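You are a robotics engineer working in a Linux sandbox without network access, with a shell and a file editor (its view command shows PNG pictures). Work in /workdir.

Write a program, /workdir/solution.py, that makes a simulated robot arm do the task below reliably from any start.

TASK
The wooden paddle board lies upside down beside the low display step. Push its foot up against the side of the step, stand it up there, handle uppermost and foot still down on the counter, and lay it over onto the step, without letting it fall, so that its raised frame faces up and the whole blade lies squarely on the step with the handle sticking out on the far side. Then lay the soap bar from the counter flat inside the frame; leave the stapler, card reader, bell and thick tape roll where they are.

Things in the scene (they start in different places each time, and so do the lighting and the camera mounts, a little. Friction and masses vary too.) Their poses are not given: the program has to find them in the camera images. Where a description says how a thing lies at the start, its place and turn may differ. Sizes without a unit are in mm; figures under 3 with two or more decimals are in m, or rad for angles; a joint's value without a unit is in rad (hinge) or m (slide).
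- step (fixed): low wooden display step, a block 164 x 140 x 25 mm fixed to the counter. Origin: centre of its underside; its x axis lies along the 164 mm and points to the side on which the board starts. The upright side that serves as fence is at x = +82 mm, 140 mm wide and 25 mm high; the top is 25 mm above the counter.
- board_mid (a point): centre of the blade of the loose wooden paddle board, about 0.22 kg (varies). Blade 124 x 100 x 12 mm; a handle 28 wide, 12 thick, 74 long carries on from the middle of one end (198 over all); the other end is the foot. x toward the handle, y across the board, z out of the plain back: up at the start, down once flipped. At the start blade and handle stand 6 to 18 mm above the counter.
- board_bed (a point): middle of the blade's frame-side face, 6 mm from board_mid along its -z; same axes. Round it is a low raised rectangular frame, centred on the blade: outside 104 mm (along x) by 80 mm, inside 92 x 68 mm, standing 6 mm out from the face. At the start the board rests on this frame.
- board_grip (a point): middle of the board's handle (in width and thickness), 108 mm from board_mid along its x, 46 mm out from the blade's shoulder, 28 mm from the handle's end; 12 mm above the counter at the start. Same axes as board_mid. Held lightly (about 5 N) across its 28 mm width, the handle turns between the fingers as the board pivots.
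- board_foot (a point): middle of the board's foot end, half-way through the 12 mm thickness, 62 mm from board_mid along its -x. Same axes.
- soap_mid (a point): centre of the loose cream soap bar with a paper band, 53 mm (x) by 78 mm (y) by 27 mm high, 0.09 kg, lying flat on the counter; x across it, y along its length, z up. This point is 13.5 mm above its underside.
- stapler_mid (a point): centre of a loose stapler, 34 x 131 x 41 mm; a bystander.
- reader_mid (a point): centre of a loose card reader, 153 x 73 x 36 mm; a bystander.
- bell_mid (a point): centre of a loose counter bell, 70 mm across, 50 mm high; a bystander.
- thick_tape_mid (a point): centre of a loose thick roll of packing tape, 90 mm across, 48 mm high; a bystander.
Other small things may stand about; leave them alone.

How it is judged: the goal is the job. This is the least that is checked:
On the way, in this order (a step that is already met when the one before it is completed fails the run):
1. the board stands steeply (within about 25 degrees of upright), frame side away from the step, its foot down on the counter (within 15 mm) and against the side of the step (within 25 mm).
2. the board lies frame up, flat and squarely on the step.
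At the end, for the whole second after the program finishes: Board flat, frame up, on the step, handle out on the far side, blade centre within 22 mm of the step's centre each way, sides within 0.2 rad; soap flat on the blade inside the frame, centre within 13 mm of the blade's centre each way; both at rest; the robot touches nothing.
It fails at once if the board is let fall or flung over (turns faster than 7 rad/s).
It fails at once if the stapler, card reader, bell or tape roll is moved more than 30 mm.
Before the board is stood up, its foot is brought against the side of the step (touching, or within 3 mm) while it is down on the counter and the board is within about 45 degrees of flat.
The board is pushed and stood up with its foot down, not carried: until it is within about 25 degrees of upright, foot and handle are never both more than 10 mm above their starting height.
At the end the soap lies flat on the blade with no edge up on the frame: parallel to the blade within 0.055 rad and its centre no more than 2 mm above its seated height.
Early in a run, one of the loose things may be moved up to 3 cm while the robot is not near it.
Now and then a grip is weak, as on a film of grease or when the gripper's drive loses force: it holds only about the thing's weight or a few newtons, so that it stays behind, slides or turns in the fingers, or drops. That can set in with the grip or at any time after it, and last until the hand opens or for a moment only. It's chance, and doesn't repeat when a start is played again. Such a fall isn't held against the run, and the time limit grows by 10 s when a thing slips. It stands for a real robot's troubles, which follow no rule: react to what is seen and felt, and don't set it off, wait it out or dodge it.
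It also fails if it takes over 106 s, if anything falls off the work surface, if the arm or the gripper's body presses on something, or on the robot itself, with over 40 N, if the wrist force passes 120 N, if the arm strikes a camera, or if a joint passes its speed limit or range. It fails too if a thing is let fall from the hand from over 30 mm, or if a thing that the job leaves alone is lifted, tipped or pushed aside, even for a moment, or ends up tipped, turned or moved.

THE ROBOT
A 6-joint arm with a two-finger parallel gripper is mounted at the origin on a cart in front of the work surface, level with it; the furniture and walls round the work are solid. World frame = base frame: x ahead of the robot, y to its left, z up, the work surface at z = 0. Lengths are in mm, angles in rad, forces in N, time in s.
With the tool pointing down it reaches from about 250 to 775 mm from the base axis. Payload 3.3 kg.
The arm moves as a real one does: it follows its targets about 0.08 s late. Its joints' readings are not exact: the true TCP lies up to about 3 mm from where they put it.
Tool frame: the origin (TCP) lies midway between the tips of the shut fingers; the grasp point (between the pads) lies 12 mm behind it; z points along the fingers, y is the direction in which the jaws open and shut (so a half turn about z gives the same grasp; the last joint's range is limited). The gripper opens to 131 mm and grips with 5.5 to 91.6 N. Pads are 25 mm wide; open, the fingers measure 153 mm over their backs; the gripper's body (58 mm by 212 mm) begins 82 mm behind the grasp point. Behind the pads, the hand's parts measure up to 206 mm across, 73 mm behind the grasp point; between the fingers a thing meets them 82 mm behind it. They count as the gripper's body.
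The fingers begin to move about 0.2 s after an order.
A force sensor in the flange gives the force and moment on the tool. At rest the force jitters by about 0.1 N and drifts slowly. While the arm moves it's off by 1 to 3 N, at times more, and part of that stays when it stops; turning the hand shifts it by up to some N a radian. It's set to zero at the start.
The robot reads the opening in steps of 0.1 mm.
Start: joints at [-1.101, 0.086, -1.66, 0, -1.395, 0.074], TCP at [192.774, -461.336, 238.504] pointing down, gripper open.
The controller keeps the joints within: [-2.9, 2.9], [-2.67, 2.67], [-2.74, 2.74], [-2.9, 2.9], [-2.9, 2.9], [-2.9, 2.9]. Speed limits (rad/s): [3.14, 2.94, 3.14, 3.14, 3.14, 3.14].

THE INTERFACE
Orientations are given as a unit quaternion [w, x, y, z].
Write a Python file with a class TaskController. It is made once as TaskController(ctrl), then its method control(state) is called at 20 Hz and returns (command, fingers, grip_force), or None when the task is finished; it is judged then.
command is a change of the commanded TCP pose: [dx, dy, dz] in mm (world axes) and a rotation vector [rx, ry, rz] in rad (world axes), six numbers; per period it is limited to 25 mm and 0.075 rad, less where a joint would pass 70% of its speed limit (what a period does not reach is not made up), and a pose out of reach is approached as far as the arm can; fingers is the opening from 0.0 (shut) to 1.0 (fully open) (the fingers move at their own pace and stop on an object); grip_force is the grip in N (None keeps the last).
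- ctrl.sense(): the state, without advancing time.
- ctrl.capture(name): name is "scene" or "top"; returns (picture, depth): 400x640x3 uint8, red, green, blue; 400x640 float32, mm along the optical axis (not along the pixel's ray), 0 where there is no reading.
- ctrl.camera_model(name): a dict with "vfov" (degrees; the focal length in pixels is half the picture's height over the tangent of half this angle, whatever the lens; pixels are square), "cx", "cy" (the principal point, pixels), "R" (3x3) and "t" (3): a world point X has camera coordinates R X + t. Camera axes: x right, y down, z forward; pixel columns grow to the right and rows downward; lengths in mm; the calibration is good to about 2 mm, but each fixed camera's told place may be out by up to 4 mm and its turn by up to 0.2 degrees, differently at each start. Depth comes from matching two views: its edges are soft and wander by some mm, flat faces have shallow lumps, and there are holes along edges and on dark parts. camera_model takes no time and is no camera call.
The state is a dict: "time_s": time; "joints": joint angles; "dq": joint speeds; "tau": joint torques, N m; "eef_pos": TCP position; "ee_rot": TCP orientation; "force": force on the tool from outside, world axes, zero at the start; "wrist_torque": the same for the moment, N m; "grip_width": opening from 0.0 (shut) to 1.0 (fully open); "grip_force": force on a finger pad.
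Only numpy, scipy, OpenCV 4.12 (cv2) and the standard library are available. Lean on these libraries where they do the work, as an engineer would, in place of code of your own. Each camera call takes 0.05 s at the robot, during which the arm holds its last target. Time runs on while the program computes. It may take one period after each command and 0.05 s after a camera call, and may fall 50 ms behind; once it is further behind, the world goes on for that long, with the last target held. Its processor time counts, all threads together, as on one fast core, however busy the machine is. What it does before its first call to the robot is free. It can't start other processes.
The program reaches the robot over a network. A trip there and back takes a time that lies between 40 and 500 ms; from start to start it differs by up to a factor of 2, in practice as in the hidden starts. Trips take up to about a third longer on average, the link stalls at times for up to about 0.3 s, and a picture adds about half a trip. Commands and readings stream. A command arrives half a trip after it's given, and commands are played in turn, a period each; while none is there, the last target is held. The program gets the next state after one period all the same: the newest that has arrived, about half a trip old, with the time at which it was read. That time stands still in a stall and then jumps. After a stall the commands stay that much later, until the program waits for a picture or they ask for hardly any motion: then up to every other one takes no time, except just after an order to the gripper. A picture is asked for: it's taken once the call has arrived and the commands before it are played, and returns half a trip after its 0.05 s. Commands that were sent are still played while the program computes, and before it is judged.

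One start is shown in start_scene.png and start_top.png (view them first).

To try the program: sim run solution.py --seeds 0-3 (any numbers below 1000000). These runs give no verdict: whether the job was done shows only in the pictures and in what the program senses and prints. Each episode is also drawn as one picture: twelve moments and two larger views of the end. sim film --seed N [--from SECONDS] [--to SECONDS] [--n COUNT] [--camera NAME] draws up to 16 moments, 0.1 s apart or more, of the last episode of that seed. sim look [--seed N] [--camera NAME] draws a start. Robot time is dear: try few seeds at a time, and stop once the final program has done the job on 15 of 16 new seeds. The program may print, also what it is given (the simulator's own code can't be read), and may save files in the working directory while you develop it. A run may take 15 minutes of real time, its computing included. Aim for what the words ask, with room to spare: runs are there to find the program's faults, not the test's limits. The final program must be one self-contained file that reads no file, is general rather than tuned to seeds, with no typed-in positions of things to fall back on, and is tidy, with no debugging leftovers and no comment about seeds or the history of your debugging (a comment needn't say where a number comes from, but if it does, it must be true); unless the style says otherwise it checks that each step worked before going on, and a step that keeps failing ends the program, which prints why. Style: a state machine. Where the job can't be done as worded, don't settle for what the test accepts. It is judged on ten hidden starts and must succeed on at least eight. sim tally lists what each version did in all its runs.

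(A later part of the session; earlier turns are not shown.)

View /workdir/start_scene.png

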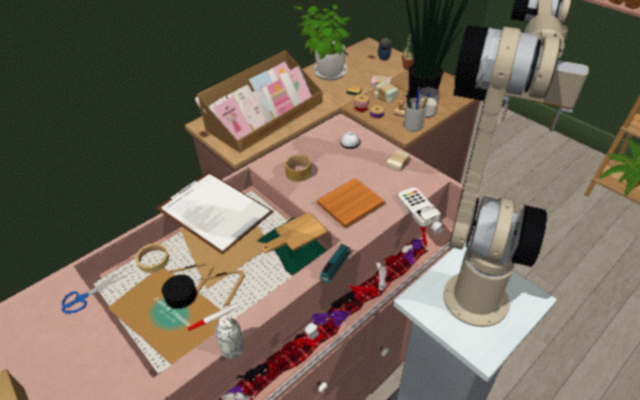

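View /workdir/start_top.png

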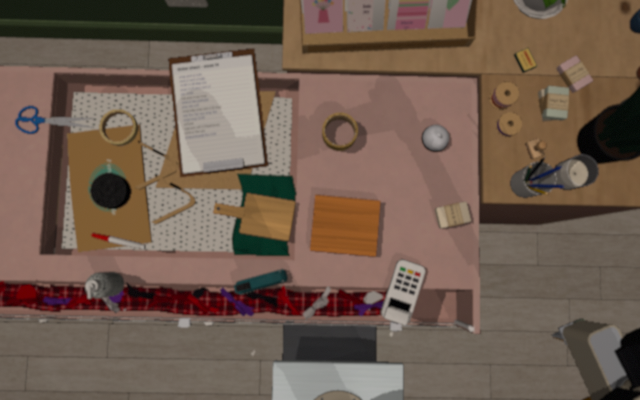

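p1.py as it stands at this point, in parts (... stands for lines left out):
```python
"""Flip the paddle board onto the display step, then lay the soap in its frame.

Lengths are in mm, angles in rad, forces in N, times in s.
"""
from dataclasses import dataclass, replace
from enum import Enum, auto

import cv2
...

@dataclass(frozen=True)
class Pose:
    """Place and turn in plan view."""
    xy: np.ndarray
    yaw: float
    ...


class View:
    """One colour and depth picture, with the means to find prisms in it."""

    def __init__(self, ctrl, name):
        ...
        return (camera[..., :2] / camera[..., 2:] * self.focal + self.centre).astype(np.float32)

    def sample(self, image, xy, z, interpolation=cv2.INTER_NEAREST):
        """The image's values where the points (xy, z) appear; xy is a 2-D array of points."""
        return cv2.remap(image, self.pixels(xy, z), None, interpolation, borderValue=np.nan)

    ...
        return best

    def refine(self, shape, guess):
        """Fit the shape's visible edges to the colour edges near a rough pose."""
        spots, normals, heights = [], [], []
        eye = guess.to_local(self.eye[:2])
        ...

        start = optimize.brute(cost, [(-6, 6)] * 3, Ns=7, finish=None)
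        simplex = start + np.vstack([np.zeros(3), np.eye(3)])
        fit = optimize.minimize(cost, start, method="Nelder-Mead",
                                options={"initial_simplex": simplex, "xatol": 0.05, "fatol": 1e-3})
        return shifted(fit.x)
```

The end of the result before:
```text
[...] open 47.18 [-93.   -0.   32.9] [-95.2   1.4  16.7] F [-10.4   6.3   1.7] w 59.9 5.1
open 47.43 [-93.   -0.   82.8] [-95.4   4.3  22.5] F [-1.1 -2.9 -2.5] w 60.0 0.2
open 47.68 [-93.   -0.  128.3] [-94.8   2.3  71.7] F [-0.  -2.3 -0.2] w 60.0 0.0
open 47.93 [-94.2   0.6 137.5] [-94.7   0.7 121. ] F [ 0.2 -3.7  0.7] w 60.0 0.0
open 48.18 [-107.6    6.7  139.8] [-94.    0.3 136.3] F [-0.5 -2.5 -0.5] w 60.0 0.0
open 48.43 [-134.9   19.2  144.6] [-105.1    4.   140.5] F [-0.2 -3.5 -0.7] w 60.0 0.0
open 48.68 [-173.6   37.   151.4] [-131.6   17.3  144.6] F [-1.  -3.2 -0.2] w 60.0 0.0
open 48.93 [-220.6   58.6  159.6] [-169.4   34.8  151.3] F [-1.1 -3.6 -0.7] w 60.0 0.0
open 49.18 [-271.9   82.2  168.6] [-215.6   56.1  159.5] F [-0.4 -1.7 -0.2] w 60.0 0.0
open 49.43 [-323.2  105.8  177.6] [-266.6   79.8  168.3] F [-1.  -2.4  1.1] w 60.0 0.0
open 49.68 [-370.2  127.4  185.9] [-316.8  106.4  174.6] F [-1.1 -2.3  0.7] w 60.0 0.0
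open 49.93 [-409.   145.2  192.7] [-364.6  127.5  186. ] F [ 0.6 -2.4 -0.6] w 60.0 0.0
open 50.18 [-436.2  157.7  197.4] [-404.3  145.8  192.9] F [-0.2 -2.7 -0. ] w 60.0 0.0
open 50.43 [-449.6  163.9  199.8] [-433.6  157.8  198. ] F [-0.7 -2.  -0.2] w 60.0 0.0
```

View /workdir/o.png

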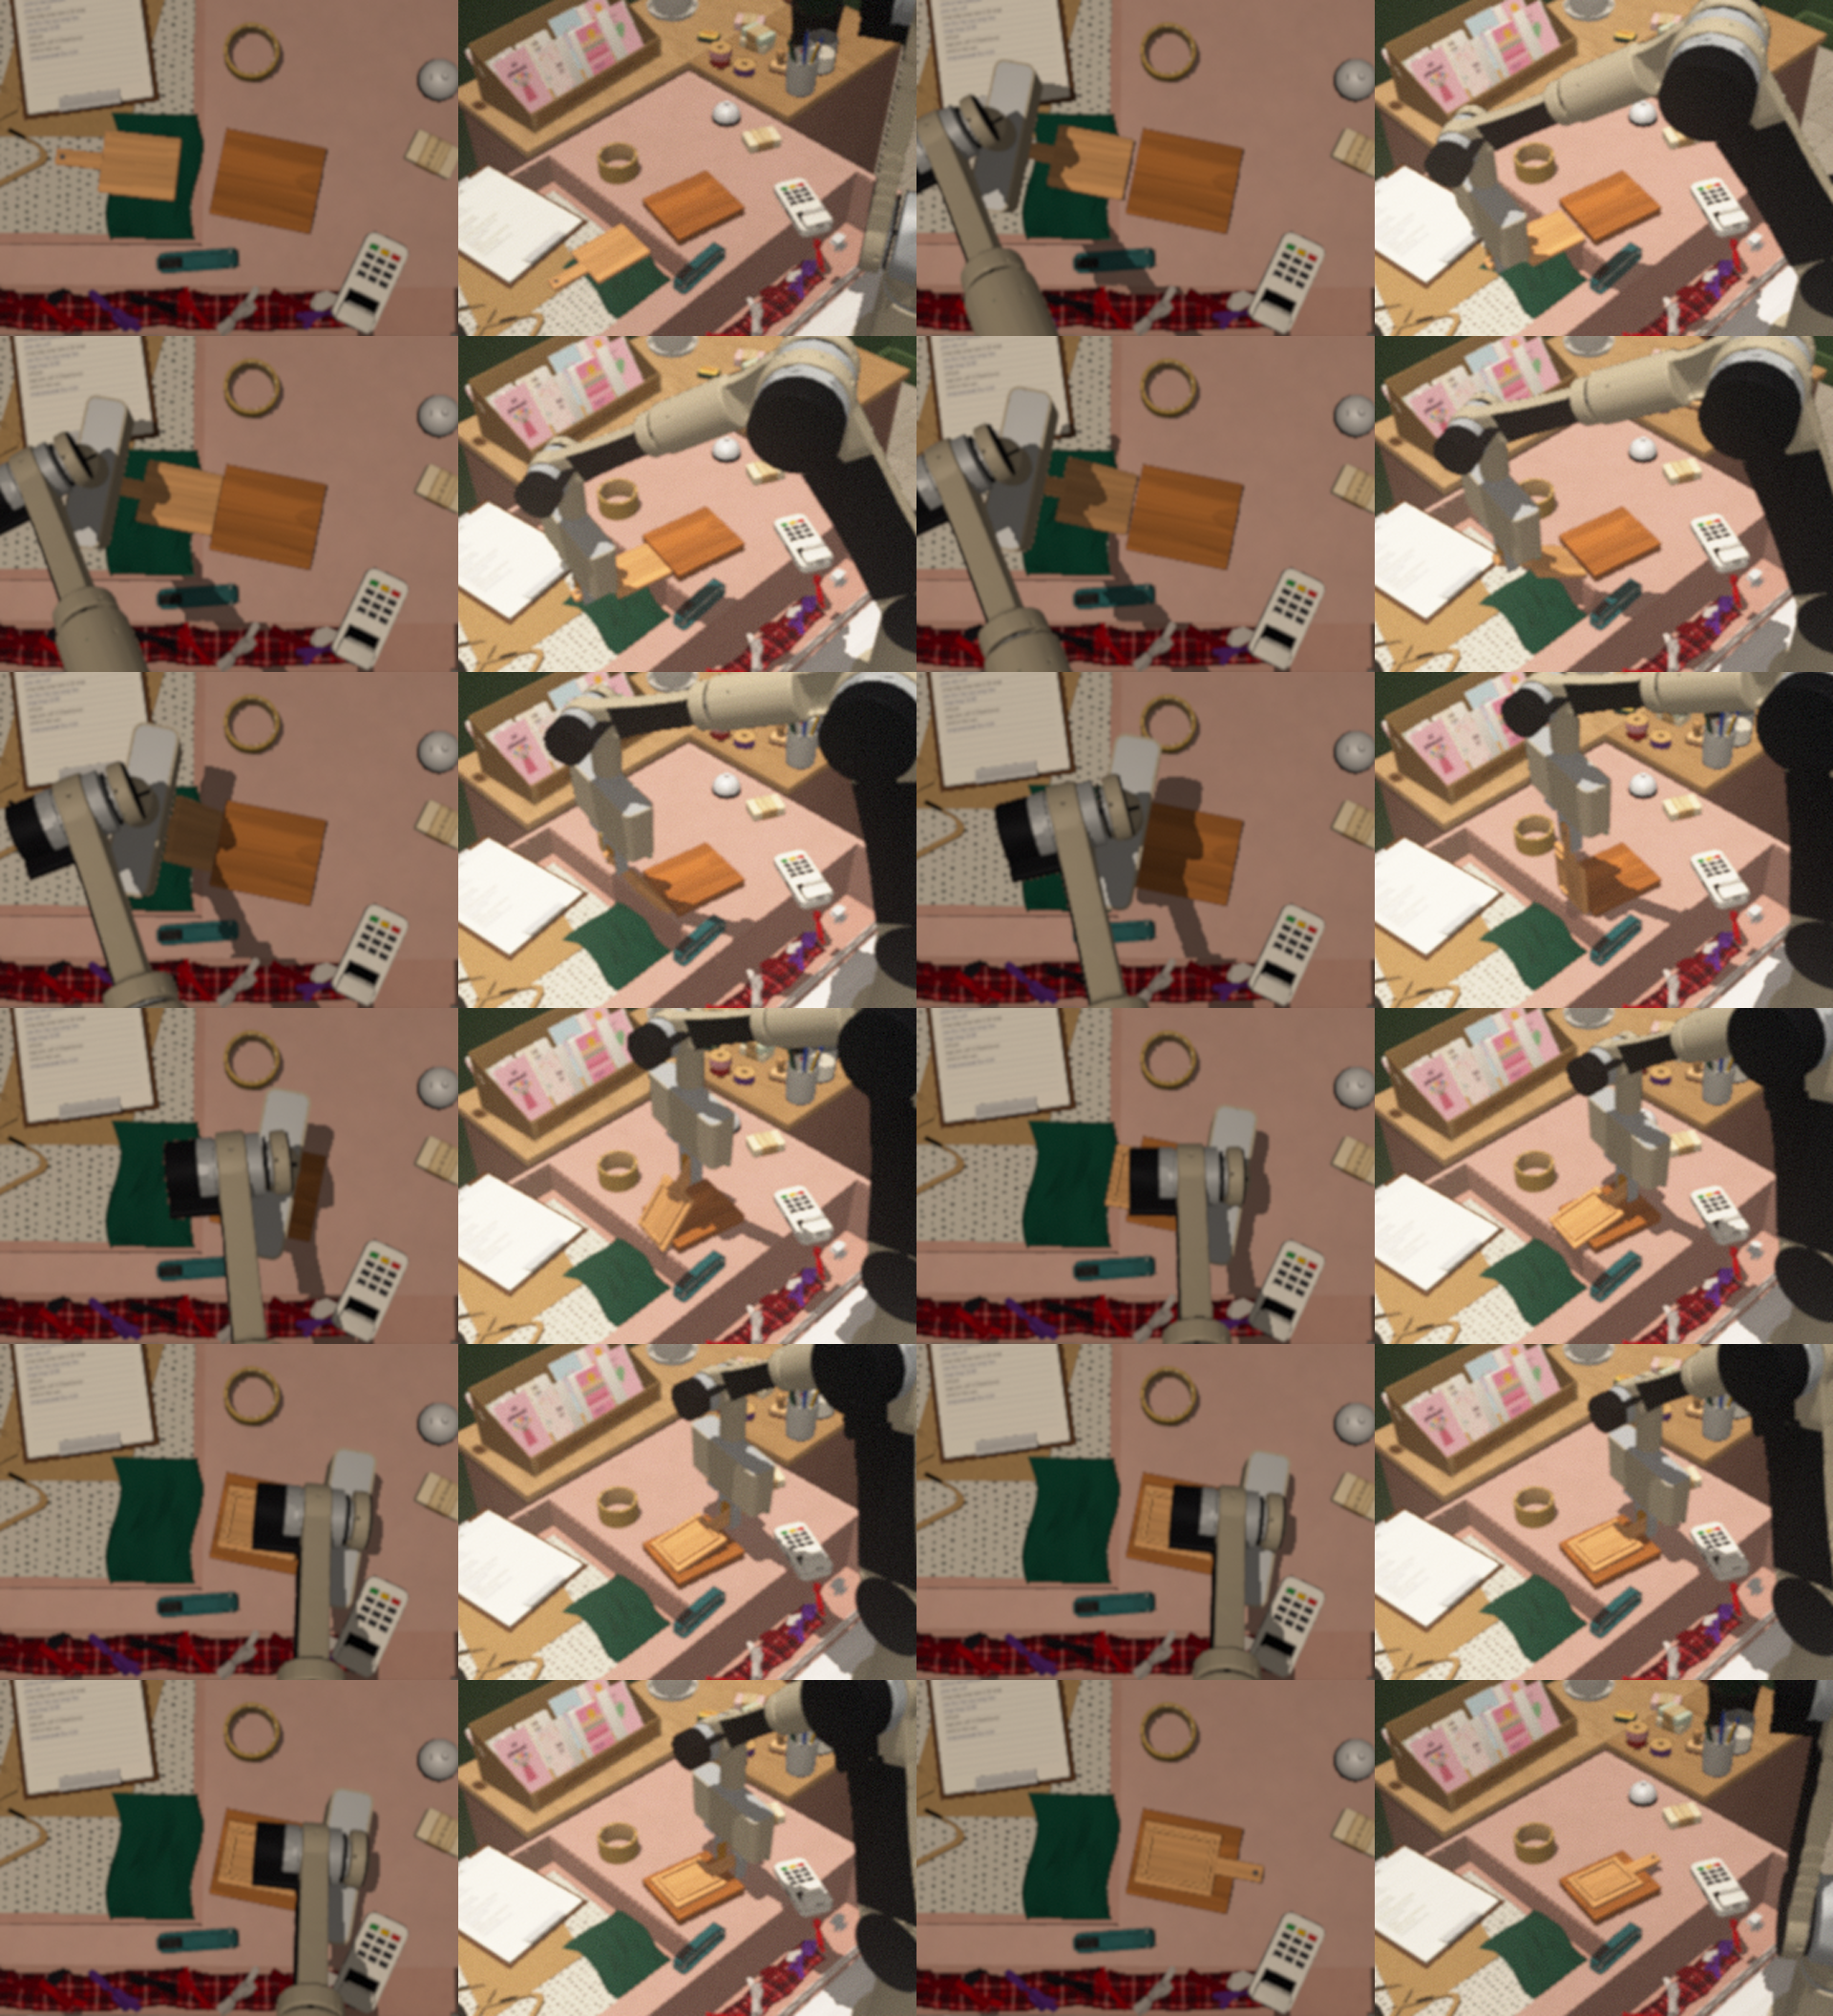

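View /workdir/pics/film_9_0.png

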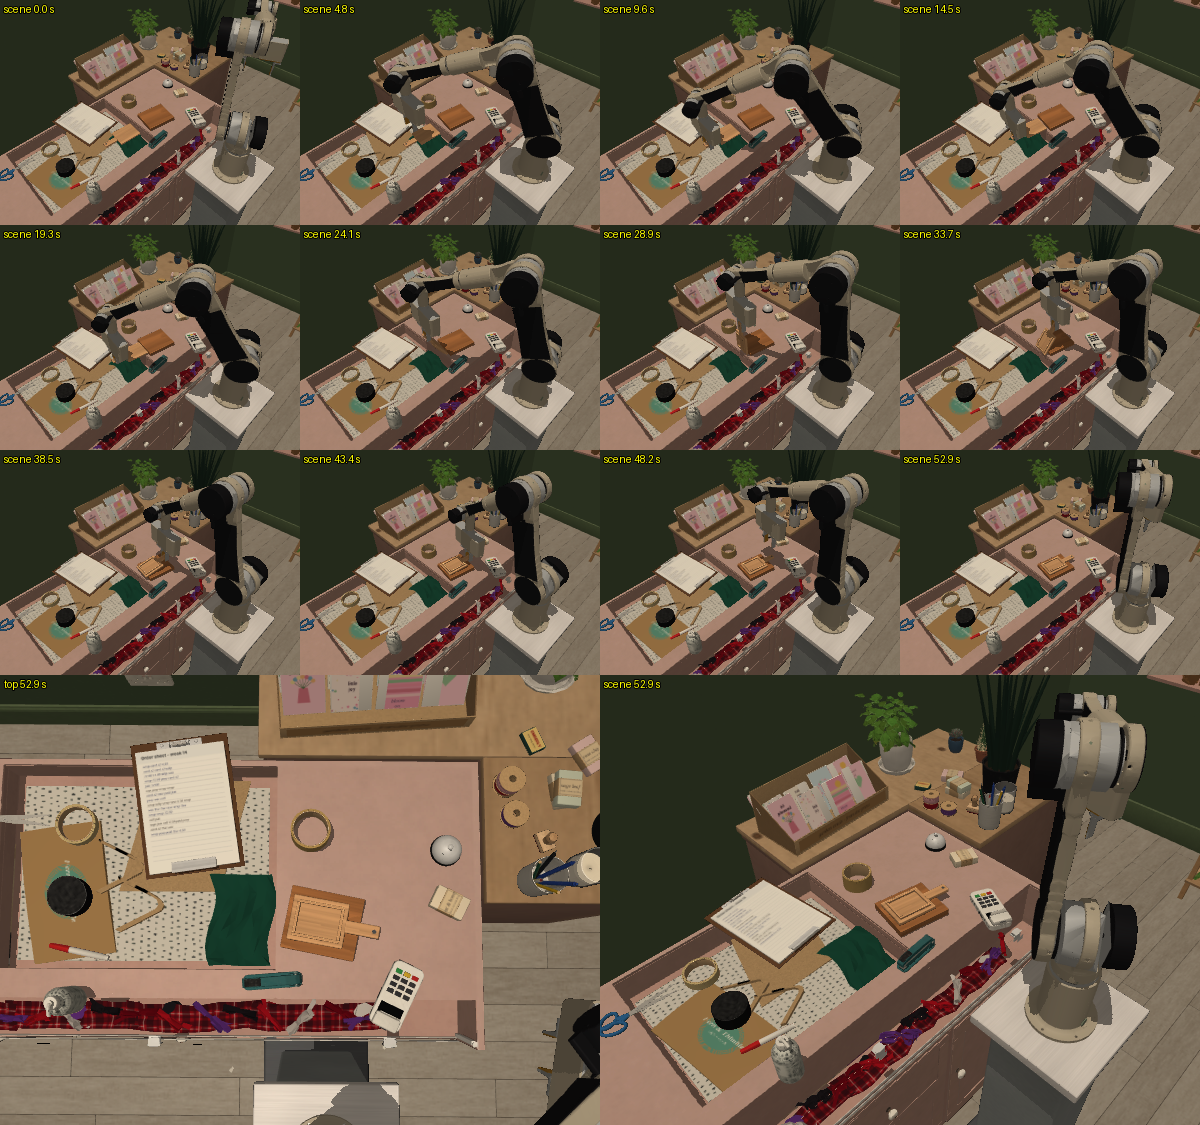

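```bash
cd /workdir; cat > solution.py <<'E'
"""Flip the paddle board onto the display step, then lay the soap in its frame.

The hand points down throughout. It holds the board's handle lightly, so that the handle turns
between the fingers and slides a little when the foot is pressed into the corner at the step.
Lengths are in mm, angles in rad, forces in N, times in s.
"""
from collections import Counter
from dataclasses import dataclass, replace
from enum import Enum, auto

import cv2
import numpy as np
from scipy import ndimage, optimize
from scipy.spatial.transform import Rotation

# The things
STEP_LENGTH, STEP_WIDTH, STEP_HEIGHT = 164.0, 140.0, 25.0
BLADE_LENGTH, BLADE_WIDTH, BLADE_THICKNESS = 124.0, 100.0, 12.0
HANDLE_LENGTH, HANDLE_WIDTH = 74.0, 28.0
FRAME_HEIGHT, FRAME_INSET, FRAME_INSIDE = 6.0, 10.0, np.array([92.0, 68.0])
SOAP_LENGTH, SOAP_WIDTH, SOAP_HEIGHT = 78.0, 53.0, 27.0
FENCE = STEP_LENGTH / 2                               # from the step's centre
FOOT = BLADE_LENGTH / 2                               # from the blade's centre
HANDLE_HEIGHT = FRAME_HEIGHT + BLADE_THICKNESS / 2    # its middle, board upside down
BED_HEIGHT = STEP_HEIGHT + BLADE_THICKNESS            # inside the frame, board on the step

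# The robot
PERIOD = 0.05
FULL_OPENING = 131.0
PAD_WIDTH, FINGER_THICKNESS = 25.0, 11.0
REACH = (250.0, 775.0)
WRIST_RANGE = 2.5                                     # what is used of the last joint's range
LIGHT_GRIP, FIRM_GRIP = 5.5, 20.0

# The plan
TRAVEL_HEIGHT = 100.0
HANDLE_TIP_HEIGHT = 4.0     # fingertips above the surface under the handle
SOAP_TIP_HEIGHT = 12.0      # fingertips above the soap's underside: clear of the frame
GRIP_FROM_FOOT = 182.0      # where the handle is taken
STAND_OFF = 6.0             # gap between foot and fence after lining up
OVERTRAVEL = 4.0            # how far the push goes on past the fence
ARC_SHRINK = 9.0            # shrinking of the arc's radius that keeps the foot in the corner
DRAG_TILT = np.radians(8)   # tilt at which the board is drawn to the middle of the step
BLADE_GOAL = -3.0           # along the step; leaves the fingers room beyond its far edge
MAX_TRIES = 4

CELL = 2.5                  # grid size of the height maps


# ---------------------------------------------------------------------------------------------
# Geometry

def wrap(angle, period=2 * np.pi):
    return (angle + period / 2) % period - period / 2


def heading(angle):
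    return np.array([np.cos(angle), np.sin(angle)])


def azimuth(point):
    return np.arctan2(point[1], point[0])


def rectangle(length, width):
    return np.array([[1, 1], [-1, 1], [-1, -1], [1, -1]]) * [length / 2, width / 2]


@dataclass(frozen=True)
class Pose:
    """Place and turn in plan view."""
    xy: np.ndarray
    yaw: float

    def to_world(self, local):
        return self.xy + np.asarray(local) @ self._axes()

    def to_local(self, world):
        return (np.asarray(world) - self.xy) @ self._axes().T

    def moved(self, along, turn=0.0):
        return Pose(self.to_world([along, 0.0]), self.yaw + turn)

    def facing(self, yaw):
        """This pose or its half turn, whichever is nearer to the yaw."""
        return Pose(self.xy, yaw + wrap(self.yaw - yaw, np.pi))

    def _axes(self):
        return np.array([heading(self.yaw), heading(self.yaw + np.pi / 2)])


@dataclass(frozen=True)
class Shape:
    """A prism lying flat: counter-clockwise outline, heights of its faces, period of its turn."""
    outline: np.ndarray
    bottom: float
    top: float
    symmetry: float = np.pi

    def raised(self, height):
        return replace(self, bottom=self.bottom + height, top=self.top + height)


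HALF_PADDLE = np.array([[-FOOT, -BLADE_WIDTH / 2], [FOOT, -BLADE_WIDTH / 2],
                        [FOOT, -HANDLE_WIDTH / 2], [FOOT + HANDLE_LENGTH, -HANDLE_WIDTH / 2]])
PADDLE = Shape(np.vstack([HALF_PADDLE, HALF_PADDLE[::-1] * [1, -1]]), 0.0, BLADE_THICKNESS, 2 * np.pi)
BOARD_ON_COUNTER = PADDLE.raised(FRAME_HEIGHT)
BOARD_ON_STEP = PADDLE.raised(STEP_HEIGHT)
BLADE_ON_COUNTER = Shape(rectangle(BLADE_LENGTH, BLADE_WIDTH), 0.0, BLADE_THICKNESS).raised(FRAME_HEIGHT)
STEP = Shape(rectangle(STEP_LENGTH, STEP_WIDTH), 0.0, STEP_HEIGHT)
SOAP = Shape(rectangle(SOAP_LENGTH, SOAP_WIDTH), 0.0, SOAP_HEIGHT)


def rising_grip(angle, radius):
    """(distance from the fence, height) of the grip, the foot in the corner under the fence."""
    cos, sin = heading(angle)
    half = BLADE_THICKNESS / 2
    foot_height = max(half * cos, HANDLE_HEIGHT * cos - FRAME_INSET * sin)
    return np.array([half * sin, foot_height]) + radius * heading(angle)


def leaning_grip(angle, radius):
    """The same past upright, the board's back on the step's edge, `radius` below the grip."""
    return [0.0, STEP_HEIGHT] + BLADE_THICKNESS / 2 * heading(angle - np.pi / 2) + radius * heading(angle)


# ---------------------------------------------------------------------------------------------
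# Seeing

def in_reach(xy):
    radius = np.linalg.norm(xy, axis=-1)
    return (radius > REACH[0]) & (radius < REACH[1])


def chromaticity(colour):
    return colour / (colour.sum(axis=-1, keepdims=True) + 1.0)


class View:
    """One colour and depth picture, with the means to find prisms in it."""

    def __init__(self, ctrl, name):
        picture, depth = ctrl.capture(name)
        model = ctrl.camera_model(name)
        self.R, self.t = np.asarray(model["R"]), np.asarray(model["t"])
        self.centre = np.array([model["cx"], model["cy"]])
        self.focal = depth.shape[0] / 2 / np.tan(np.radians(model["vfov"]) / 2)
        self.eye = -self.R.T @ self.t
        self.colour = cv2.GaussianBlur(picture.astype(np.float32), (0, 0), 0.6)

        depth = cv2.medianBlur(depth, 3)
        rows, cols = np.indices(depth.shape)
        rays = np.dstack([(np.dstack([cols, rows]) - self.centre) / self.focal, np.ones(depth.shape)])
        points = (rays * depth[..., None] - self.t) @ self.R
        # Most points near z = 0 are on the counter; their level shows the bias of the depth.
        heights = points[(depth > 0) & in_reach(points[..., :2]), 2]
        level = np.median(heights[np.abs(heights) < 15])
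        level = np.median(heights[np.abs(heights - level) < 5])
        self.points = self.eye + (points - self.eye) * self.eye[2] / (self.eye[2] - level)
        self.points[depth == 0] = np.nan
        self.height = self.points[..., 2].astype(np.float32)

    def sample(self, image, xy, z, interpolation=cv2.INTER_NEAREST):
        """The image's values where the points (xy, z) appear; xy is a 2-D array of points."""
        camera = xy @ self.R[:, :2].T + np.multiply.outer(z, self.R[:, 2]) + self.t
        pixels = (camera[..., :2] / camera[..., 2:] * self.focal + self.centre).astype(np.float32)
        return cv2.remap(image, pixels, None, interpolation, borderValue=np.nan)

    def face(self, image, shape, pose):
        """The image's median over the middle of a rectangular shape's top face."""
        grid = np.dstack(np.meshgrid(*[np.linspace(-0.8, 0.8, 15)] * 2)) * shape.outline[0]
        return np.nanmedian(self.sample(image, pose.to_world(grid), shape.top), axis=(0, 1))

    def cloud(self, pose):
        """All points, in the pose's axes."""
        points = self.points[np.isfinite(self.height)]
        return np.column_stack([pose.to_local(points[:, :2]), points[:, 2]])

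    def find(self, shape, centre, radius, tint=None):
        """The shape's best match in the height map round a point: (score up to 1, rough pose)."""
        half = int((np.linalg.norm(shape.outline, axis=1).max() + 15) / CELL)
        cells = int(radius / CELL) + half
        grid = centre + np.dstack(np.meshgrid(*[np.arange(-cells, cells + 1) * CELL] * 2))
        misfit = np.abs(self.sample(self.height, grid, shape.top) - shape.top)
        level = np.nan_to_num(np.clip((10 - misfit) / 5, 0, 1), nan=0.5)
        clear = np.nan_to_num(np.clip((misfit - 4) / 5, 0, 1), nan=0.5)
        if tint is not None:
            off_tint = np.linalg.norm(chromaticity(self.sample(self.colour, grid, shape.top)) - tint, axis=-1)
            level *= np.nan_to_num(np.clip((0.09 - off_tint) / 0.04, 0, 1))
        allowed = in_reach(grid[half:-half, half:-half])

        best = (-np.inf, None)
        for yaw in np.arange(0, shape.symmetry, np.radians(6)):
            mask = np.zeros((2 * half + 1,) * 2, np.uint8)
            corners = Pose(np.zeros(2), yaw).to_world(shape.outline) / CELL + half
            cv2.fillPoly(mask, [np.round(corners * 16).astype(np.int32)], 1, shift=4)
            face = ndimage.binary_erosion(mask).astype(np.float32)
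            rim = (ndimage.binary_dilation(mask, iterations=4) & (mask == 0)).astype(np.float32)
            score = (cv2.matchTemplate(level, face / face.sum(), cv2.TM_CCORR)
                     * cv2.matchTemplate(clear, rim / rim.sum(), cv2.TM_CCORR) * allowed)
            _, peak, _, (col, row) = cv2.minMaxLoc(score)
            if peak > best[0]:
                best = (peak, Pose(grid[row + half, col + half], yaw))
        return best

    def refine(self, shape, guess):
        """Fit the shape's visible edges to the colour edges near a rough pose."""
        spots, normals, heights = [], [], []
        eye = guess.to_local(self.eye[:2])
        for a, b in zip(shape.outline, np.roll(shape.outline, -1, axis=0)):
            length = np.linalg.norm(b - a)
            normal = np.array([b[1] - a[1], a[0] - b[0]]) / length
            along = a + np.outer(np.arange(4, length - 3, 3) / length, b - a)
            side_width = (eye - a) @ normal / self.eye[2] * (shape.top - shape.bottom)
            for z in (shape.top, shape.bottom) if side_width > 3 else (shape.top,):
                spots.append(along)
                normals.append(np.tile(normal, (len(along), 1)))
                heights.append(np.full(len(along), z))
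        spots, normals, heights = np.vstack(spots), np.vstack(normals), np.hstack(heights)
        pairs = np.stack([spots - 1.5 * normals, spots + 1.5 * normals])
        lever = np.linalg.norm(spots, axis=1).mean()

        def shifted(shift):
            return Pose(guess.xy + shift[:2], guess.yaw + shift[2] / lever)

        def cost(shift):
            inner, outer = self.sample(self.colour, shifted(shift).to_world(pairs), heights, cv2.INTER_CUBIC)
            return -np.sqrt(np.nan_to_num(np.linalg.norm(inner - outer, axis=1))).mean()

        start = optimize.brute(cost, [(-6, 6)] * 3, Ns=7, finish=None)
        simplex = start + np.vstack([np.zeros(3), np.eye(3)])
        fit = optimize.minimize(cost, start, method="Nelder-Mead",
                                options={"initial_simplex": simplex, "xatol": 0.05, "fatol": 1e-3})
        return shifted(fit.x)

    def opening_for(self, grip, width, tip_height):
        """An opening for a thing of this width that keeps the fingers off its neighbours."""
        along, across, z = self.cloud(grip).T
        beside = (np.abs(along) < PAD_WIDTH / 2 + 5) & (np.abs(across) > width / 2 + 12) & (z > tip_height + 2)
        distances = np.sort(np.abs(across[beside]))
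        free = distances[5] if len(distances) > 5 else np.inf
        return float(np.clip(2 * (free - FINGER_THICKNESS - 5), width + 14, width + 28))

    def highest_between(self, start, end, half_width):
        """The top of what stands on the way from one point to another, the start itself apart."""
        along, across, z = self.cloud(Pose(start, azimuth(end - start))).T
        beyond = along - np.clip(along, 0, np.linalg.norm(end - start))
        on_way = (np.hypot(beyond, across) < half_width) & (np.hypot(along, across) > half_width)
        return np.percentile(z[on_way], 99) if on_way.any() else 0.0


# ---------------------------------------------------------------------------------------------
# Moving

class StepFailed(Exception):
    """A step's check did not pass."""


class Hand:
    """The downward-pointing hand. Its motions are generators of one command per period."""

    def __init__(self, state):
        self.state = state
        self.target = np.array(state["eef_pos"], float)
        self.yaw = self.measured_yaw
        self.opening = FULL_OPENING
        self.grip = FIRM_GRIP
        self.held_width = None

    @property
    def position(self):
        return np.array(self.state["eef_pos"], float)

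    @property
    def measured_yaw(self):
        return azimuth(Rotation.from_quat(np.roll(self.state["ee_rot"], -1)).apply([1.0, 0.0, 0.0]))

    @property
    def force(self):
        return np.array(self.state["force"], float)

    @property
    def width(self):
        return self.state["grip_width"] * FULL_OPENING

    @property
    def time(self):
        return self.state["time_s"]

    def yaw_for(self, grip, end):
        """The nearest hand yaw for a grip from which the wrist can also turn to the end pose."""
        def wrist(yaw):
            return max(abs(azimuth(grip.xy) - yaw), abs(azimuth(end.xy) - yaw - wrap(end.yaw - grip.yaw)))

        options = wrap(grip.yaw, np.pi) + np.pi * np.arange(-1, 2)
        return min(options, key=lambda yaw: (max(wrist(yaw), WRIST_RANGE), abs(yaw - self.yaw)))

    def command(self, target, yaw):
        """One period's command; fails if a held thing has left the fingers."""
        if self.held_width is not None and self.width < self.held_width - 6:
            self.held_width = None
            raise StepFailed("it slipped out of the fingers")
        change = np.r_[target - self.target, 0.0, 0.0, yaw - self.yaw]
        self.target, self.yaw = np.array(target, float), yaw
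        return change, self.opening / FULL_OPENING, self.grip

    def wait(self, duration):
        for _ in range(round(duration / PERIOD)):
            yield self.command(self.target, self.yaw)

    def follow(self, path, duration, yaw=None):
        """Run along path(0..1), easing in and out."""
        start_yaw, turn = self.yaw, 0.0 if yaw is None else yaw - self.yaw
        for phase in np.linspace(0, np.pi, int(duration / PERIOD) + 2)[1:]:
            share = (1 - np.cos(phase)) / 2
            yield self.command(path(share), start_yaw + share * turn)

    def move(self, goal, speed, yaw=None, turn_rate=0.8):
        start, goal = self.target, np.asarray(goal, float)
        turn = 0.0 if yaw is None else yaw - self.yaw
        wrist_turn = azimuth(goal) - azimuth(start) - turn
        duration = max(np.linalg.norm(goal - start) / speed, abs(turn) / turn_rate, abs(wrist_turn), 0.3)
        yield from self.follow(lambda share: start + share * (goal - start), duration, yaw)

    def move_z(self, z, speed):
        yield from self.move([*self.target[:2], z], speed)

    def settle(self, timeout=1.5):
        """Wait until the readings, which come late, show the arm at rest near its target."""
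        yield from self.wait(0.2)
        mark, since, deadline = self.position, self.time, self.time + timeout
        while self.time - since < 0.14 and self.time < deadline:
            yield from self.wait(PERIOD)
            if np.linalg.norm(self.position - mark) > 0.4 or np.linalg.norm(self.position - self.target) > 5:
                mark, since = self.position, self.time

    def travel(self, goal, yaw):
        """Go to a pose over the top of everything, making up for any motion that was cut short."""
        if self.target[2] < TRAVEL_HEIGHT:
            yield from self.move_z(TRAVEL_HEIGHT, 130)
        yield from self.move([*goal[:2], max(goal[2], TRAVEL_HEIGHT)], 270, yaw)
        if goal[2] < TRAVEL_HEIGHT:
            yield from self.move(goal, 110)
        for _ in range(2):
            yield from self.settle()
            yaw_error = wrap(self.measured_yaw - yaw)
            if np.linalg.norm(self.position - goal) < 4 and abs(yaw_error) < 0.03:
                return
            self.target, self.yaw = self.position, yaw + yaw_error
            yield from self.move(goal, 100, yaw)
        raise StepFailed("the hand did not reach its goal")

    def lower_until_touch(self, lowest, speed, threshold):
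        """Go down until the upward force grows by the threshold: the height then, or None."""
        baseline = self.force[2]
        deadline = self.time + (self.target[2] - lowest) / speed + 2.5
        while self.time < deadline and self.position[2] > lowest + 0.7:
            if self.force[2] - baseline > threshold:
                return self.position[2]
            # The target stays a short way ahead of the readings, also when the link stalls.
            z = max(self.target[2] - speed * PERIOD, self.position[2] - 2 - 0.4 * speed, lowest)
            yield self.command(np.r_[self.target[:2], min(z, self.target[2])], self.yaw)
        return None

    def close_on(self, width):
        """Shut the fingers firmly and check that they hold a thing of this width."""
        self.grip = FIRM_GRIP
        while self.opening > width - 4:
            self.opening -= 4
            yield from self.wait(PERIOD)
        self.opening = 0.0
        deadline = self.time + 2.0
        while self.state["grip_force"] < 0.6 * FIRM_GRIP and self.time < deadline:
            yield from self.wait(PERIOD)
        yield from self.wait(0.2)
        if abs(self.width - width) > 5:
            raise StepFailed(f"the fingers stopped at {self.width:.0f} mm, not {width:.0f} mm")
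        if self.state["grip_force"] < 0.5 * FIRM_GRIP:
            raise StepFailed("the grip is weak")
        self.held_width = width

    def let_go(self):
        self.held_width = None
        if self.opening == 0.0:
            self.opening = min(self.width + 18, FULL_OPENING)
            deadline = self.time + 2.0
            while self.width < self.opening - 3 and self.time < deadline:
                yield from self.wait(PERIOD)


# ---------------------------------------------------------------------------------------------
# The job

class State(Enum):
    SURVEY = auto()
    GRIP_BOARD = auto()
    LINE_UP = auto()
    PUSH = auto()
    STAND_UP = auto()
    LAY_OVER = auto()
    SET_DOWN = auto()
    CENTRE_BOARD = auto()
    GRIP_SOAP = auto()
    PLACE_SOAP = auto()
    WITHDRAW = auto()
    DONE = auto()


class TaskController:
    """Each state is a generator of commands that returns the next state.

    A state whose check fails leads to WITHDRAW, after which SURVEY decides from a fresh picture
    where to take the job up again. Poses of things are in the top camera's world coordinates;
    `bias` takes those to the arm's.
    """

    def __init__(self, ctrl):
        self.ctrl = ctrl
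        self.hand = Hand(ctrl.sense())
        self.park = self.hand.position
        self.bias = np.zeros(2)
        self.scene_bias = np.zeros(2)   # from the top camera's coordinates to the scene camera's
        self.view = None                # the last top view with the arm out of the way
        self.step = self.board = self.soap = None
        self.soap_underside = 0.0
        self.soap_tint = None
        self.soap_felt_seated = False
        self.radius = GRIP_FROM_FOOT    # from the board's foot to the fingers
        self.free_force = np.zeros(3)   # the force reading with the hand empty
        self.commands = self.run()

    def control(self, state):
        self.hand.state = state
        return next(self.commands, None)

    def run(self):
        handlers = {
            State.SURVEY: self.survey, State.GRIP_BOARD: self.grip_board, State.LINE_UP: self.line_up,
            State.PUSH: self.push, State.STAND_UP: self.stand_up, State.LAY_OVER: self.lay_over,
            State.SET_DOWN: self.set_down, State.CENTRE_BOARD: self.centre_board,
            State.GRIP_SOAP: self.grip_soap, State.PLACE_SOAP: self.place_soap, State.WITHDRAW: self.withdraw,
        }
        tries, state = Counter(), State.SURVEY
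        while state is not State.DONE:
            if tries[state] == MAX_TRIES:
                print(f"Giving up: {state.name} was tried {MAX_TRIES} times and the job is not done.")
                return
            routine = state in (State.SURVEY, State.WITHDRAW)
            tries[state] += not routine
            try:
                state = yield from handlers[state]()
            except StepFailed as failure:
                print(f"{self.hand.time:.1f} s: {state.name} failed: {failure}.")
                tries[state] += routine
                state = State.WITHDRAW
        print(f"{self.hand.time:.1f} s: the board lies on the step with the soap in its frame.")

    # ---- Helpers

    def arm_point(self, xy, z):
        return np.r_[xy + self.bias, z]

    def pivot_point(self, grip):
        """The TCP for a grip at (distance from the fence, height) in the step's middle plane."""
        return self.arm_point(self.step.to_world([FENCE + grip[0], 0.0]),
                              grip[1] - HANDLE_HEIGHT + HANDLE_TIP_HEIGHT)

    def board_goal(self):
        return self.step.moved(BLADE_GOAL, np.pi)

    def find_step(self):
        score, rough = self.view.find(STEP, np.array([np.mean(REACH), 0.0]), np.mean(REACH))
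        if score < 0.6:
            raise StepFailed("the step is not seen")
        step = self.view.refine(STEP, rough)
        _, board = self.view.find(BOARD_ON_COUNTER, step.xy, 300)
        self.step = step.facing(azimuth(board.xy - step.xy))
        # The two cameras' errors are independent: lean a little towards the scene camera.
        scene = View(self.ctrl, "scene")
        disagreement = scene.refine(STEP, scene.refine(STEP, step)).xy - step.xy
        if np.linalg.norm(disagreement) < 18:
            self.scene_bias, self.bias = disagreement, 0.35 * disagreement

    def find_board(self):
        """Update the board's pose; returns whether it lies on the step."""
        on_counter = self.view.find(BOARD_ON_COUNTER, self.step.moved(FENCE + FOOT).xy, 180)
        on_step = self.view.find(BOARD_ON_STEP, self.step.xy, 90)
        flipped = on_step[0] > on_counter[0]
        score, rough = on_step if flipped else on_counter
        if score < 0.45:
            raise StepFailed("the board is not seen lying flat")
        self.board = self.view.refine(BOARD_ON_STEP if flipped else BOARD_ON_COUNTER, rough)
        return flipped

    def find_soap(self):
        """Update the soap's pose. Once it has been handled it may lie on, or lean on, the step."""
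        if self.soap is None:
            levels, centre, radius = [0.0], self.step.xy, np.mean(REACH)
        else:
            levels, centre = np.linspace(0, BED_HEIGHT + FRAME_HEIGHT, 7), (self.soap.xy + self.board.xy) / 2
            radius = np.linalg.norm(self.soap.xy - centre) + 100
        matches = [(*self.view.find(SOAP.raised(z), centre, radius, self.soap_tint), z) for z in levels]
        score, rough, level = max(matches, key=lambda match: match[0])
        if score < 0.4:
            raise StepFailed("the soap is not seen lying flat")
        level = self.view.face(self.view.height, SOAP.raised(level), rough) - SOAP_HEIGHT
        support = min((0.0, STEP_HEIGHT, BED_HEIGHT), key=lambda z: abs(z - level))
        self.soap_underside = support if abs(support - level) < 5 else level
        shape = SOAP.raised(self.soap_underside)
        self.soap = self.view.refine(shape, rough)
        if self.soap_tint is None:
            self.soap_tint = chromaticity(self.view.face(self.view.colour, shape, self.soap))

    def see_blade(self, expected):
        """The blade's pose on the counter, seen while the hand hides the handle."""
        view = View(self.ctrl, "top")
        score, rough = view.find(BLADE_ON_COUNTER, expected.xy, 45)
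        if score < 0.4:
            raise StepFailed("the blade is not where it should be")
        return view.refine(BLADE_ON_COUNTER, rough).facing(expected.yaw)

    def board_is_square(self):
        offset = np.abs(self.step.to_local(self.board.to_world(BLADE_ON_COUNTER.outline))).max(axis=0)
        return (offset < STEP.outline[0] - 5).all() and abs(wrap(self.board.yaw - self.board_goal().yaw)) < 0.08

    def soap_is_seated(self):
        corners = np.abs(self.board.to_local(self.soap.to_world(SOAP.outline)))
        margin = (FRAME_INSIDE / 2 - corners).min()
        return abs(self.soap_underside - BED_HEIGHT) < 8 and margin > (0.0 if self.soap_felt_seated else 2.0)

    def board_stands(self):
        """Whether the scene camera sees the blade upright at the fence."""
        pose = Pose(self.step.moved(FENCE).xy + self.scene_bias, self.step.yaw)
        out, across, z = View(self.ctrl, "scene").cloud(pose).T
        blade = (np.abs(out) < 60) & (np.abs(across) < 40) & (z > STEP_HEIGHT + 15) & (z < BLADE_LENGTH - 15)
        if blade.sum() < 100:
            return False
        slope, at_counter = np.polyfit(z[blade], out[blade], 1)
        return abs(slope) < 0.3 and abs(at_counter - BLADE_THICKNESS) < 18

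    def descend_and_grip(self, xy, tip_height, width):
        yield from self.hand.move(self.arm_point(xy, tip_height), 45)
        yield from self.hand.settle()
        if self.hand.force[2] - self.free_force[2] > 6:
            raise StepFailed("the fingers came down on something")
        yield from self.hand.close_on(width)

    def hover(self, grip, end, tip_height, width):
        """Bring the open fingers just above a thing, turned for taking it to the end pose."""
        self.hand.opening = self.view.opening_for(grip, width, tip_height)
        yield from self.hand.travel(self.arm_point(grip.xy, tip_height + 28), self.hand.yaw_for(grip, end))
        self.free_force = self.hand.force

    # ---- States

    def survey(self):
        """Look at everything and choose what is to be done next."""
        yield from self.hand.wait(PERIOD)
        self.view = View(self.ctrl, "top")
        if self.step is None:
            self.find_step()
        if not self.find_board():
            return State.GRIP_BOARD
        if not self.board_is_square():
            return State.CENTRE_BOARD
        self.find_soap()
        return State.DONE if self.soap_is_seated() else State.GRIP_SOAP

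    def grip_board(self):
        self.radius = GRIP_FROM_FOOT
        for _ in range(3):
            grip = self.board.moved(self.radius - FOOT)
            yield from self.hover(grip, self.step.moved(FENCE - self.radius), HANDLE_TIP_HEIGHT, HANDLE_WIDTH)
            blade = self.see_blade(self.board)
            if np.linalg.norm(blade.moved(self.radius - FOOT).xy - grip.xy) < 4:
                yield from self.descend_and_grip(grip.xy, HANDLE_TIP_HEIGHT, HANDLE_WIDTH)
                return State.LINE_UP
            self.board = blade
        raise StepFailed("the board does not stay in one place")

    def line_up(self):
        """Slide the board over the counter until its foot faces the middle of the fence."""
        hand, goal = self.hand, self.step.moved(FENCE + STAND_OFF + FOOT)
        for _ in range(3):
            yield from hand.move(self.pivot_point([STAND_OFF + self.radius, HANDLE_HEIGHT]), 55,
                                 hand.yaw + wrap(goal.yaw - self.board.yaw), turn_rate=0.3)
            yield from hand.wait(0.15)
            self.board = self.see_blade(goal)
            along, across = goal.to_local(self.board.xy)
            if abs(along) > 5 or abs(across) > 14 or abs(wrap(self.board.yaw - goal.yaw)) > 0.1:
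                raise StepFailed("the board did not follow the hand")
            # The fingers have centred the handle, so its sideways offset is the camera's error.
            error = self.step.to_local(self.board.moved(self.radius - FOOT).xy)[1]
            self.bias = self.bias - error * heading(self.step.yaw + np.pi / 2)
            self.radius -= along
            if abs(error) < 2.5 and abs(wrap(self.board.yaw - goal.yaw)) < 0.025:
                return State.PUSH
        raise StepFailed("the board does not line up with the step")

    def push(self):
        """Push the foot against the fence; the light grip limits the force."""
        hand = self.hand
        hand.grip = LIGHT_GRIP
        yield from hand.wait(0.3)
        baseline = hand.force
        yield from hand.move(self.pivot_point([self.radius - OVERTRAVEL, HANDLE_HEIGHT]), 12)
        yield from hand.settle()
        resistance = (hand.force - baseline)[:2] @ heading(self.step.yaw)
        self.board = self.see_blade(self.step.moved(FENCE + FOOT))
        gap = self.step.to_local(self.board.xy)[0] - FENCE - FOOT
        if gap > 2.5 or resistance < 2.0:
            raise StepFailed(f"the foot is not pressed to the fence (gap {gap:.1f} mm, {resistance:.1f} N)")
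        self.radius = self.step.to_local(hand.position[:2] - self.bias)[0] - FENCE
        return State.STAND_UP

    def stand_up(self):
        """Swing the handle up about the foot."""
        hand, radius = self.hand, self.radius

        def arc(share):
            angle = share * np.pi / 2
            return self.pivot_point(rising_grip(angle, radius - ARC_SHRINK * (1 - np.cos(angle))))

        yield from hand.follow(arc, 4.0)
        yield from hand.settle()
        if hand.force[2] - self.free_force[2] < 1.0:
            yield from hand.lower_until_touch(hand.position[2] - 6, 5, 2.5)
        if not self.board_stands():
            yield from hand.move(arc(1), 20)
            yield from hand.follow(lambda share: arc(1 - share), 4.0)
            yield from hand.settle()
            raise StepFailed("the board is not seen standing at the fence")
        self.radius = hand.position[2] - HANDLE_TIP_HEIGHT + HANDLE_HEIGHT
        return State.LAY_OVER

    def lay_over(self):
        """Lean the board over the step's edge until nearly flat, then draw it to the middle."""
        hand = self.hand

        def arc(share):
            angle = np.pi / 2 + share * (np.pi / 2 - DRAG_TILT)
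            return self.pivot_point(leaning_grip(angle, self.radius - STEP_HEIGHT + 10 * share))

        yield from hand.move(arc(0), 20)
        yield from hand.follow(arc, 3.5)
        grip = self.board_goal().moved(self.radius - FOOT)
        yield from hand.move(self.arm_point(grip.xy, hand.target[2]), 40)
        return State.SET_DOWN

    def set_down(self):
        """Lower the handle until the blade is felt to rest on the step."""
        hand = self.hand
        flat = self.pivot_point([0.0, STEP_HEIGHT + BLADE_THICKNESS / 2])[2]
        yield from hand.move_z(flat + 7, 20)
        yield from hand.settle()
        touch = yield from hand.lower_until_touch(flat - 6, 5, 2.0)
        if touch is not None:
            yield from hand.move_z(touch, 10)
        return State.WITHDRAW

    def centre_board(self):
        """Slide a board that lies askew on the step to its middle."""
        hand, tip_height = self.hand, STEP_HEIGHT + HANDLE_TIP_HEIGHT
        grip, end = (pose.moved(GRIP_FROM_FOOT - FOOT - 8) for pose in (self.board, self.board_goal()))
        yield from self.hover(grip, end, tip_height, HANDLE_WIDTH)
        yield from self.descend_and_grip(grip.xy, tip_height, HANDLE_WIDTH)
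        yield from hand.move(self.arm_point(end.xy, tip_height), 40,
                             hand.yaw + wrap(end.yaw - grip.yaw), turn_rate=0.3)
        yield from hand.settle()
        return State.WITHDRAW

    def grip_soap(self):
        tip_height = self.soap_underside + SOAP_TIP_HEIGHT
        self.soap_felt_seated = False
        yield from self.hover(self.soap, self.board.facing(self.soap.yaw), tip_height, SOAP_WIDTH)
        yield from self.descend_and_grip(self.soap.xy, tip_height, SOAP_WIDTH)
        return State.PLACE_SOAP

    def place_soap(self):
        """Carry the soap low over what is in the way and feel it down inside the frame."""
        hand, end = self.hand, self.board.facing(self.soap.yaw)
        obstacle = self.view.highest_between(self.soap.xy, end.xy, np.linalg.norm(SOAP.outline[0]) + 12)
        carry = max(obstacle, BED_HEIGHT + FRAME_HEIGHT) + 14 + SOAP_TIP_HEIGHT
        seated = BED_HEIGHT + SOAP_TIP_HEIGHT
        yield from hand.move_z(carry, 70)
        yield from hand.move(self.arm_point(end.xy, carry), 150, hand.yaw + end.yaw - self.soap.yaw)
        yield from hand.move_z(seated + FRAME_HEIGHT + 5, 30)
        yield from hand.settle()
        touch = yield from hand.lower_until_touch(seated - 8, 7, 2.5)
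        if touch is not None:
            yield from hand.move_z(touch, 10)
            self.soap_felt_seated = touch < seated + FRAME_HEIGHT / 2
        return State.WITHDRAW

    def withdraw(self):
        """Open the hand and take the arm out of the top camera's way."""
        yield from self.hand.let_go()
        ahead = azimuth(self.park)
        yield from self.hand.travel(self.park, np.clip(self.hand.yaw, ahead - 2.0, ahead + 2.0))
        return State.SURVEY
E
cat > dev_tail.py <<'E'

# ======== dev instrumentation
import pickle as _pk, time as _tm
np.set_printoptions(precision=1,suppress=True,linewidth=200)
_TC=TaskController; _LOG=[]; _PICS=[]; _CUR=['']
class _Rec:
    def __init__(s,c): s.c=c
    def capture(s,n):
        r=s.c.capture(n); _PICS.append((n,r,s.c.camera_model(n),_CUR[0])); return r
    def camera_model(s,n): return s.c.camera_model(n)
    def sense(s): return s.c.sense()
def _rel(a,b): return '%s %.1fdeg'%(a.to_local(b.xy),np.degrees(wrap(b.yaw-a.yaw,np.pi)))
def _wrap_state(name):
    f=getattr(_TC,name)
    def g(s):
        _CUR[0]=name; r=yield from f(s); h=s.hand; x=''
        if name in('survey','line_up','push'): x='board/step '+_rel(s.step,s.board)+' bias %s R %.1f'%(s.bias,s.radius)
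        if name=='survey' and s.soap is not None: x+=' soap/board '+_rel(s.board,s.soap)+' z %.0f'%s.soap_underside
        if name in('push','stand_up'): x+=' F %s R %.1f'%(h.force-s.free_force,s.radius)
        if name not in('withdraw','lay_over'): print('%.1f %s %s'%(h.time,name,x))
        return r
    setattr(_TC,name,g)
for _n in 'survey grip_board line_up push stand_up lay_over set_down centre_board grip_soap place_soap withdraw'.split(): _wrap_state(_n)
_f=View.find; _SC=[]
def _find(s,sh,*a):
    r=_f(s,sh,*a); _SC.append('%d:%.2f'%(sh.top,r[0])); return r
View.find=_find
_l=Hand.lower_until_touch
def _low(s,lo,*a):
    r=yield from _l(s,lo,*a); print('   touch',r and round(r,1),'lowest %.1f'%lo); return r
Hand.lower_until_touch=_low
_pf=np.polyfit
def _poly(*a):
    r=_pf(*a); print('   stand n=%d slope %.2f foot %.1f'%(len(a[0]),*r)); return r
np.polyfit=_poly
class TaskController(_TC):
    def __init__(s,c): super().__init__(_Rec(c))
    def control(s,st):
        _LOG.append((_CUR[0],s.hand.target.copy(),st)); r=super().control(st)
        if r is None:
            n='data/run_%d.pkl'%(_tm.time_ns()//1000000%10**9); print(' '.join(_SC)); print(n)
            _pk.dump((_LOG,_PICS,(s.step.xy,s.step.yaw)),open(n,'wb'))
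        return r
E
cat solution.py dev_tail.py > dev.py; sim run dev.py --seeds 0-2
```

```text
seed 0: ran (68.0 s, 6.17 s of it while the program computed)
  peaks (forces smoothed over 0.04 s; joint_speed as a share of its limit): {'wrist_N': 8.85, 'joint_speed': 0.43}
  printed:
    0.0 survey board/step [207.2  16.7] 5.6deg bias [-3.6  0.6] R 182.0
    9.1 grip_board 
    10.5 line_up board/step [151.6  -0.8] -0.1deg bias [-4.6  0.8] R 180.4
    12.8 s: PUSH failed: the foot is not pressed to the fence (gap 3.0 mm, 8.2 N).
    18.2 survey board/step [146.7  -0.6] 0.6deg bias [-4.6  0.8] R 180.4
    26.4 grip_board 
    26.8 line_up board/step [149.   -1.2] -0.1deg bias [-5.9  1.1] R 183.0
    28.8 s: PUSH failed: the foot is not pressed to the fence (gap 3.4 mm, 9.6 N).
    34.3 survey board/step [147.2   0.6] 1.0deg bias [-5.9  1.1] R 183.0
    42.1 grip_board 
    42.5 line_up board/step [150.6   0.1] 0.4deg bias [-4.8  0.9] R 181.4
    44.7 s: PUSH failed: the foot is not pressed to the fence (gap 3.1 mm, 7.6 N).
    50.1 survey board/step [147.   -0.5] 1.1deg bias [-4.8  0.9] R 181.4
    57.7 grip_board 
    58.1 line_up board/step [148.9  -1.4] 0.9deg bias [-4.4  0.8] R 183.1
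    60.1 s: PUSH failed: the foot is not pressed to the fence (gap 3.6 mm, 10.0 N).
    65.4 survey board/step [147.3  -0.9] 1.2deg bias [-4.4  0.8] R 183.1
    Giving up: GRIP_BOARD was tried 4 times and the job is not done.
    25:0.95 18:0.82 18:0.82 37:0.13 18:0.83 18:0.70 18:0.71 18:0.77 37:0.15 18:0.70 18:0.77 18:0.72 18:0.73 37:0.13 18:0.72 18:0.74 18:0.68 18:0.78 37:0.13 18:0.73 18:0.72 18:0.71 18:0.77 37:0.13
    data/run_218096630.pkl
seed 1: ran (107.05 s, 6.19 s of it while the program computed)
  peaks (forces smoothed over 0.04 s; joint_speed as a share of its limit): {'wrist_N': 8.88, 'joint_speed': 0.43}
  printed:
    0.0 survey board/step [196.2  14.8] 0.8deg bias [ 1.4 -0.4] R 182.0
    8.9 grip_board 
    9.9 line_up board/step [150.9  -1.2] -0.0deg bias [ 0.2 -0.5] R 181.1
    12.2 push board/step [144.   -1.1] 0.1deg bias [ 0.2 -0.5] R 178.6 F [-0.2  8.9 -1.2] R 178.6
       stand n=305 slope 0.37 foot -15.1
    22.6 s: STAND_UP failed: the board is not seen standing at the fence.
    27.5 survey board/step [165.5  -1.1] 0.7deg bias [ 0.2 -0.5] R 178.6
    35.4 grip_board 
    35.9 line_up board/step [154.1  -0.7] 0.5deg bias [ 0.5 -0.5] R 177.9
    38.2 push board/step [144.1  -2.6] 0.3deg bias [ 0.5 -0.5] R 175.3 F [ 1.1  8.8 -1.4] R 175.3
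       stand n=309 slope 0.32 foot -9.1
    48.4 s: STAND_UP failed: the board is not seen standing at the fence.
    53.4 survey board/step [165.3  -1.2] 0.7deg bias [ 0.5 -0.5] R 175.3
    61.2 grip_board 
    61.7 line_up board/step [149.9  -0.2] 0.3deg bias [ 0.9 -0.5] R 182.1
    63.7 push board/step [144.1  -2.9] 0.2deg bias [ 0.9 -0.5] R 180.0 F [ 0.8  9.  -1.1] R 180.0
       stand n=328 slope 0.32 foot -10.6
    73.9 s: STAND_UP failed: the board is not seen standing at the fence.
    78.8 survey board/step [164.9  -1.7] 0.8deg bias [ 0.9 -0.5] R 180.0
    86.8 grip_board 
    87.3 line_up board/step [150.3  -0.3] -0.1deg bias [ 0.4 -0.5] R 181.7
    89.4 push board/step [144.   -2.2] 0.0deg bias [ 0.4 -0.5] R 179.3 F [ 0.6  8.9 -1.1] R 179.3
       stand n=289 slope 0.36 foot -13.8
    99.6 s: STAND_UP failed: the board is not seen standing at the fence.
    104.6 survey board/step [165.2  -1.1] 0.9deg bias [ 0.4 -0.5] R 179.3
    Giving up: GRIP_BOARD was tried 4 times and the job is not done.
    25:0.92 18:0.81 18:0.82 37:0.05 18:0.82 18:0.78 18:0.77 18:0.83 37:0.07 18:0.86 18:0.83 18:0.82 18:0.83 37:0.06 18:0.84 18:0.82 18:0.77 18:0.84 37:0.06 18:0.84 18:0.82 18:0.79 18:0.84 37:0.06
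    data/run_218155879.pkl
seed 2: stopped at 78.19 s: the program stopped with an error, or used up its computing time (78.19 s, 4.49 s of it while the program computed)
  peaks (forces smoothed over 0.04 s; joint_speed as a share of its limit): {'wrist_N': 27.86, 'joint_speed': 0.46}
  printed:
    Traceback (most recent call last):
      File "/workdir/dev.py", line 739, in control
        _LOG.append((_CUR[0],s.hand.target.copy(),st)); r=super().control(st)
                                                          ~~~~~~~~~~~~~~~^^^^
      File "/workdir/dev.py", line 434, in control
        return next(self.commands, None)
      File "/workdir/dev.py", line 451, in run
        state = yield from handlers[state]()
                ^^^^^^^^^^^^^^^^^^^^^^^^^^^^
      File "/workdir/dev.py", line 716, in g
        _CUR[0]=name; r=yield from f(s); h=s.hand; x=''
                        ^^^^^^^^^^^^^^^
      File "/workdir/dev.py", line 566, in survey
        self.find_soap()
        ~~~~~~~~~~~~~~^^
      File "/workdir/dev.py", line 502, in find_soap
        matches = [(*self.view.find(SOAP.raised(z), centre, radius, self.soap_tint), z) for z in levels]
                     ~~~~~~~~~~~~~~^^^^^^^^^^^^^^^^^^^^^^^^^^^^^^^^^^^^^^^^^^^^^^^^
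      File "/workdir/dev.py", line 726, in _find
        r=_f(s,sh,*a); _SC.append('%d:%.2f'%(sh.top,r[0])); return r
      File "/workdir/dev.py", line 199, in find
        score = (cv2.matchTemplate(level, face / face.sum(), cv2.TM_CCORR)
                 ~~~~~~~~~~~~~~~~~^^^^^^^^^^^^^^^^^^^^^^^^^^^^^^^^^^^^^^^^
    cv2.error: OpenCV(4.12.0) /io/opencv/modules/imgproc/src/templmatch.cpp:1168: error: (-215:Assertion failed) (depth == CV_8U || depth == CV_32F) && type == _templ.type() && _img.dims() <= 2 in function 'matchTemplate'
    
    0.0 survey board/step [197.5   8.9] -10.0deg bias [-2.2  2.4] R 182.0
    9.8 grip_board 
    10.8 line_up board/step [151.3  -1.7] 0.2deg bias [-3.4  2.6] R 180.7
    13.6 s: PUSH failed: the foot is not pressed to the fence (gap 5.9 mm, 0.7 N).
    19.7 survey board/step [150.  -3.] 1.2deg bias [-3.4  2.6] R 180.7
    28.6 grip_board 
    29.0 line_up board/step [150.1  -0.8] 0.2deg bias [-3.7  2.6] R 181.9
    31.4 push board/step [145.1  -0.6] -0.0deg bias [-3.7  2.6] R 179.9 F [ 1.2  8.2 -1.1] R 179.9
       stand n=233 slope 0.24 foot -0.5
    36.7 stand_up  F [3.2 0.  8.3] R 172.7
       touch None lowest 17.0
    46.4 set_down 
    50.2 survey board/step [20.5 -0. ] 0.6deg bias [-3.7  2.6] R 172.7
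    57.8 centre_board 
    61.5 survey board/step [-3.6 -0.6] 0.4deg bias [-3.7  2.6] R 172.7 soap/board [209.5  47.4] 5.3deg z 0
    67.9 grip_soap 
       touch 48.7 lowest 41.0
    73.6 place_soap 
seed 0 drawn, picture: /workdir/pics/film_12_0.png
seed 1 drawn, picture: /workdir/pics/film_12_1.png
seed 2 drawn, picture: /workdir/pics/film_12_2.png
3 run
```

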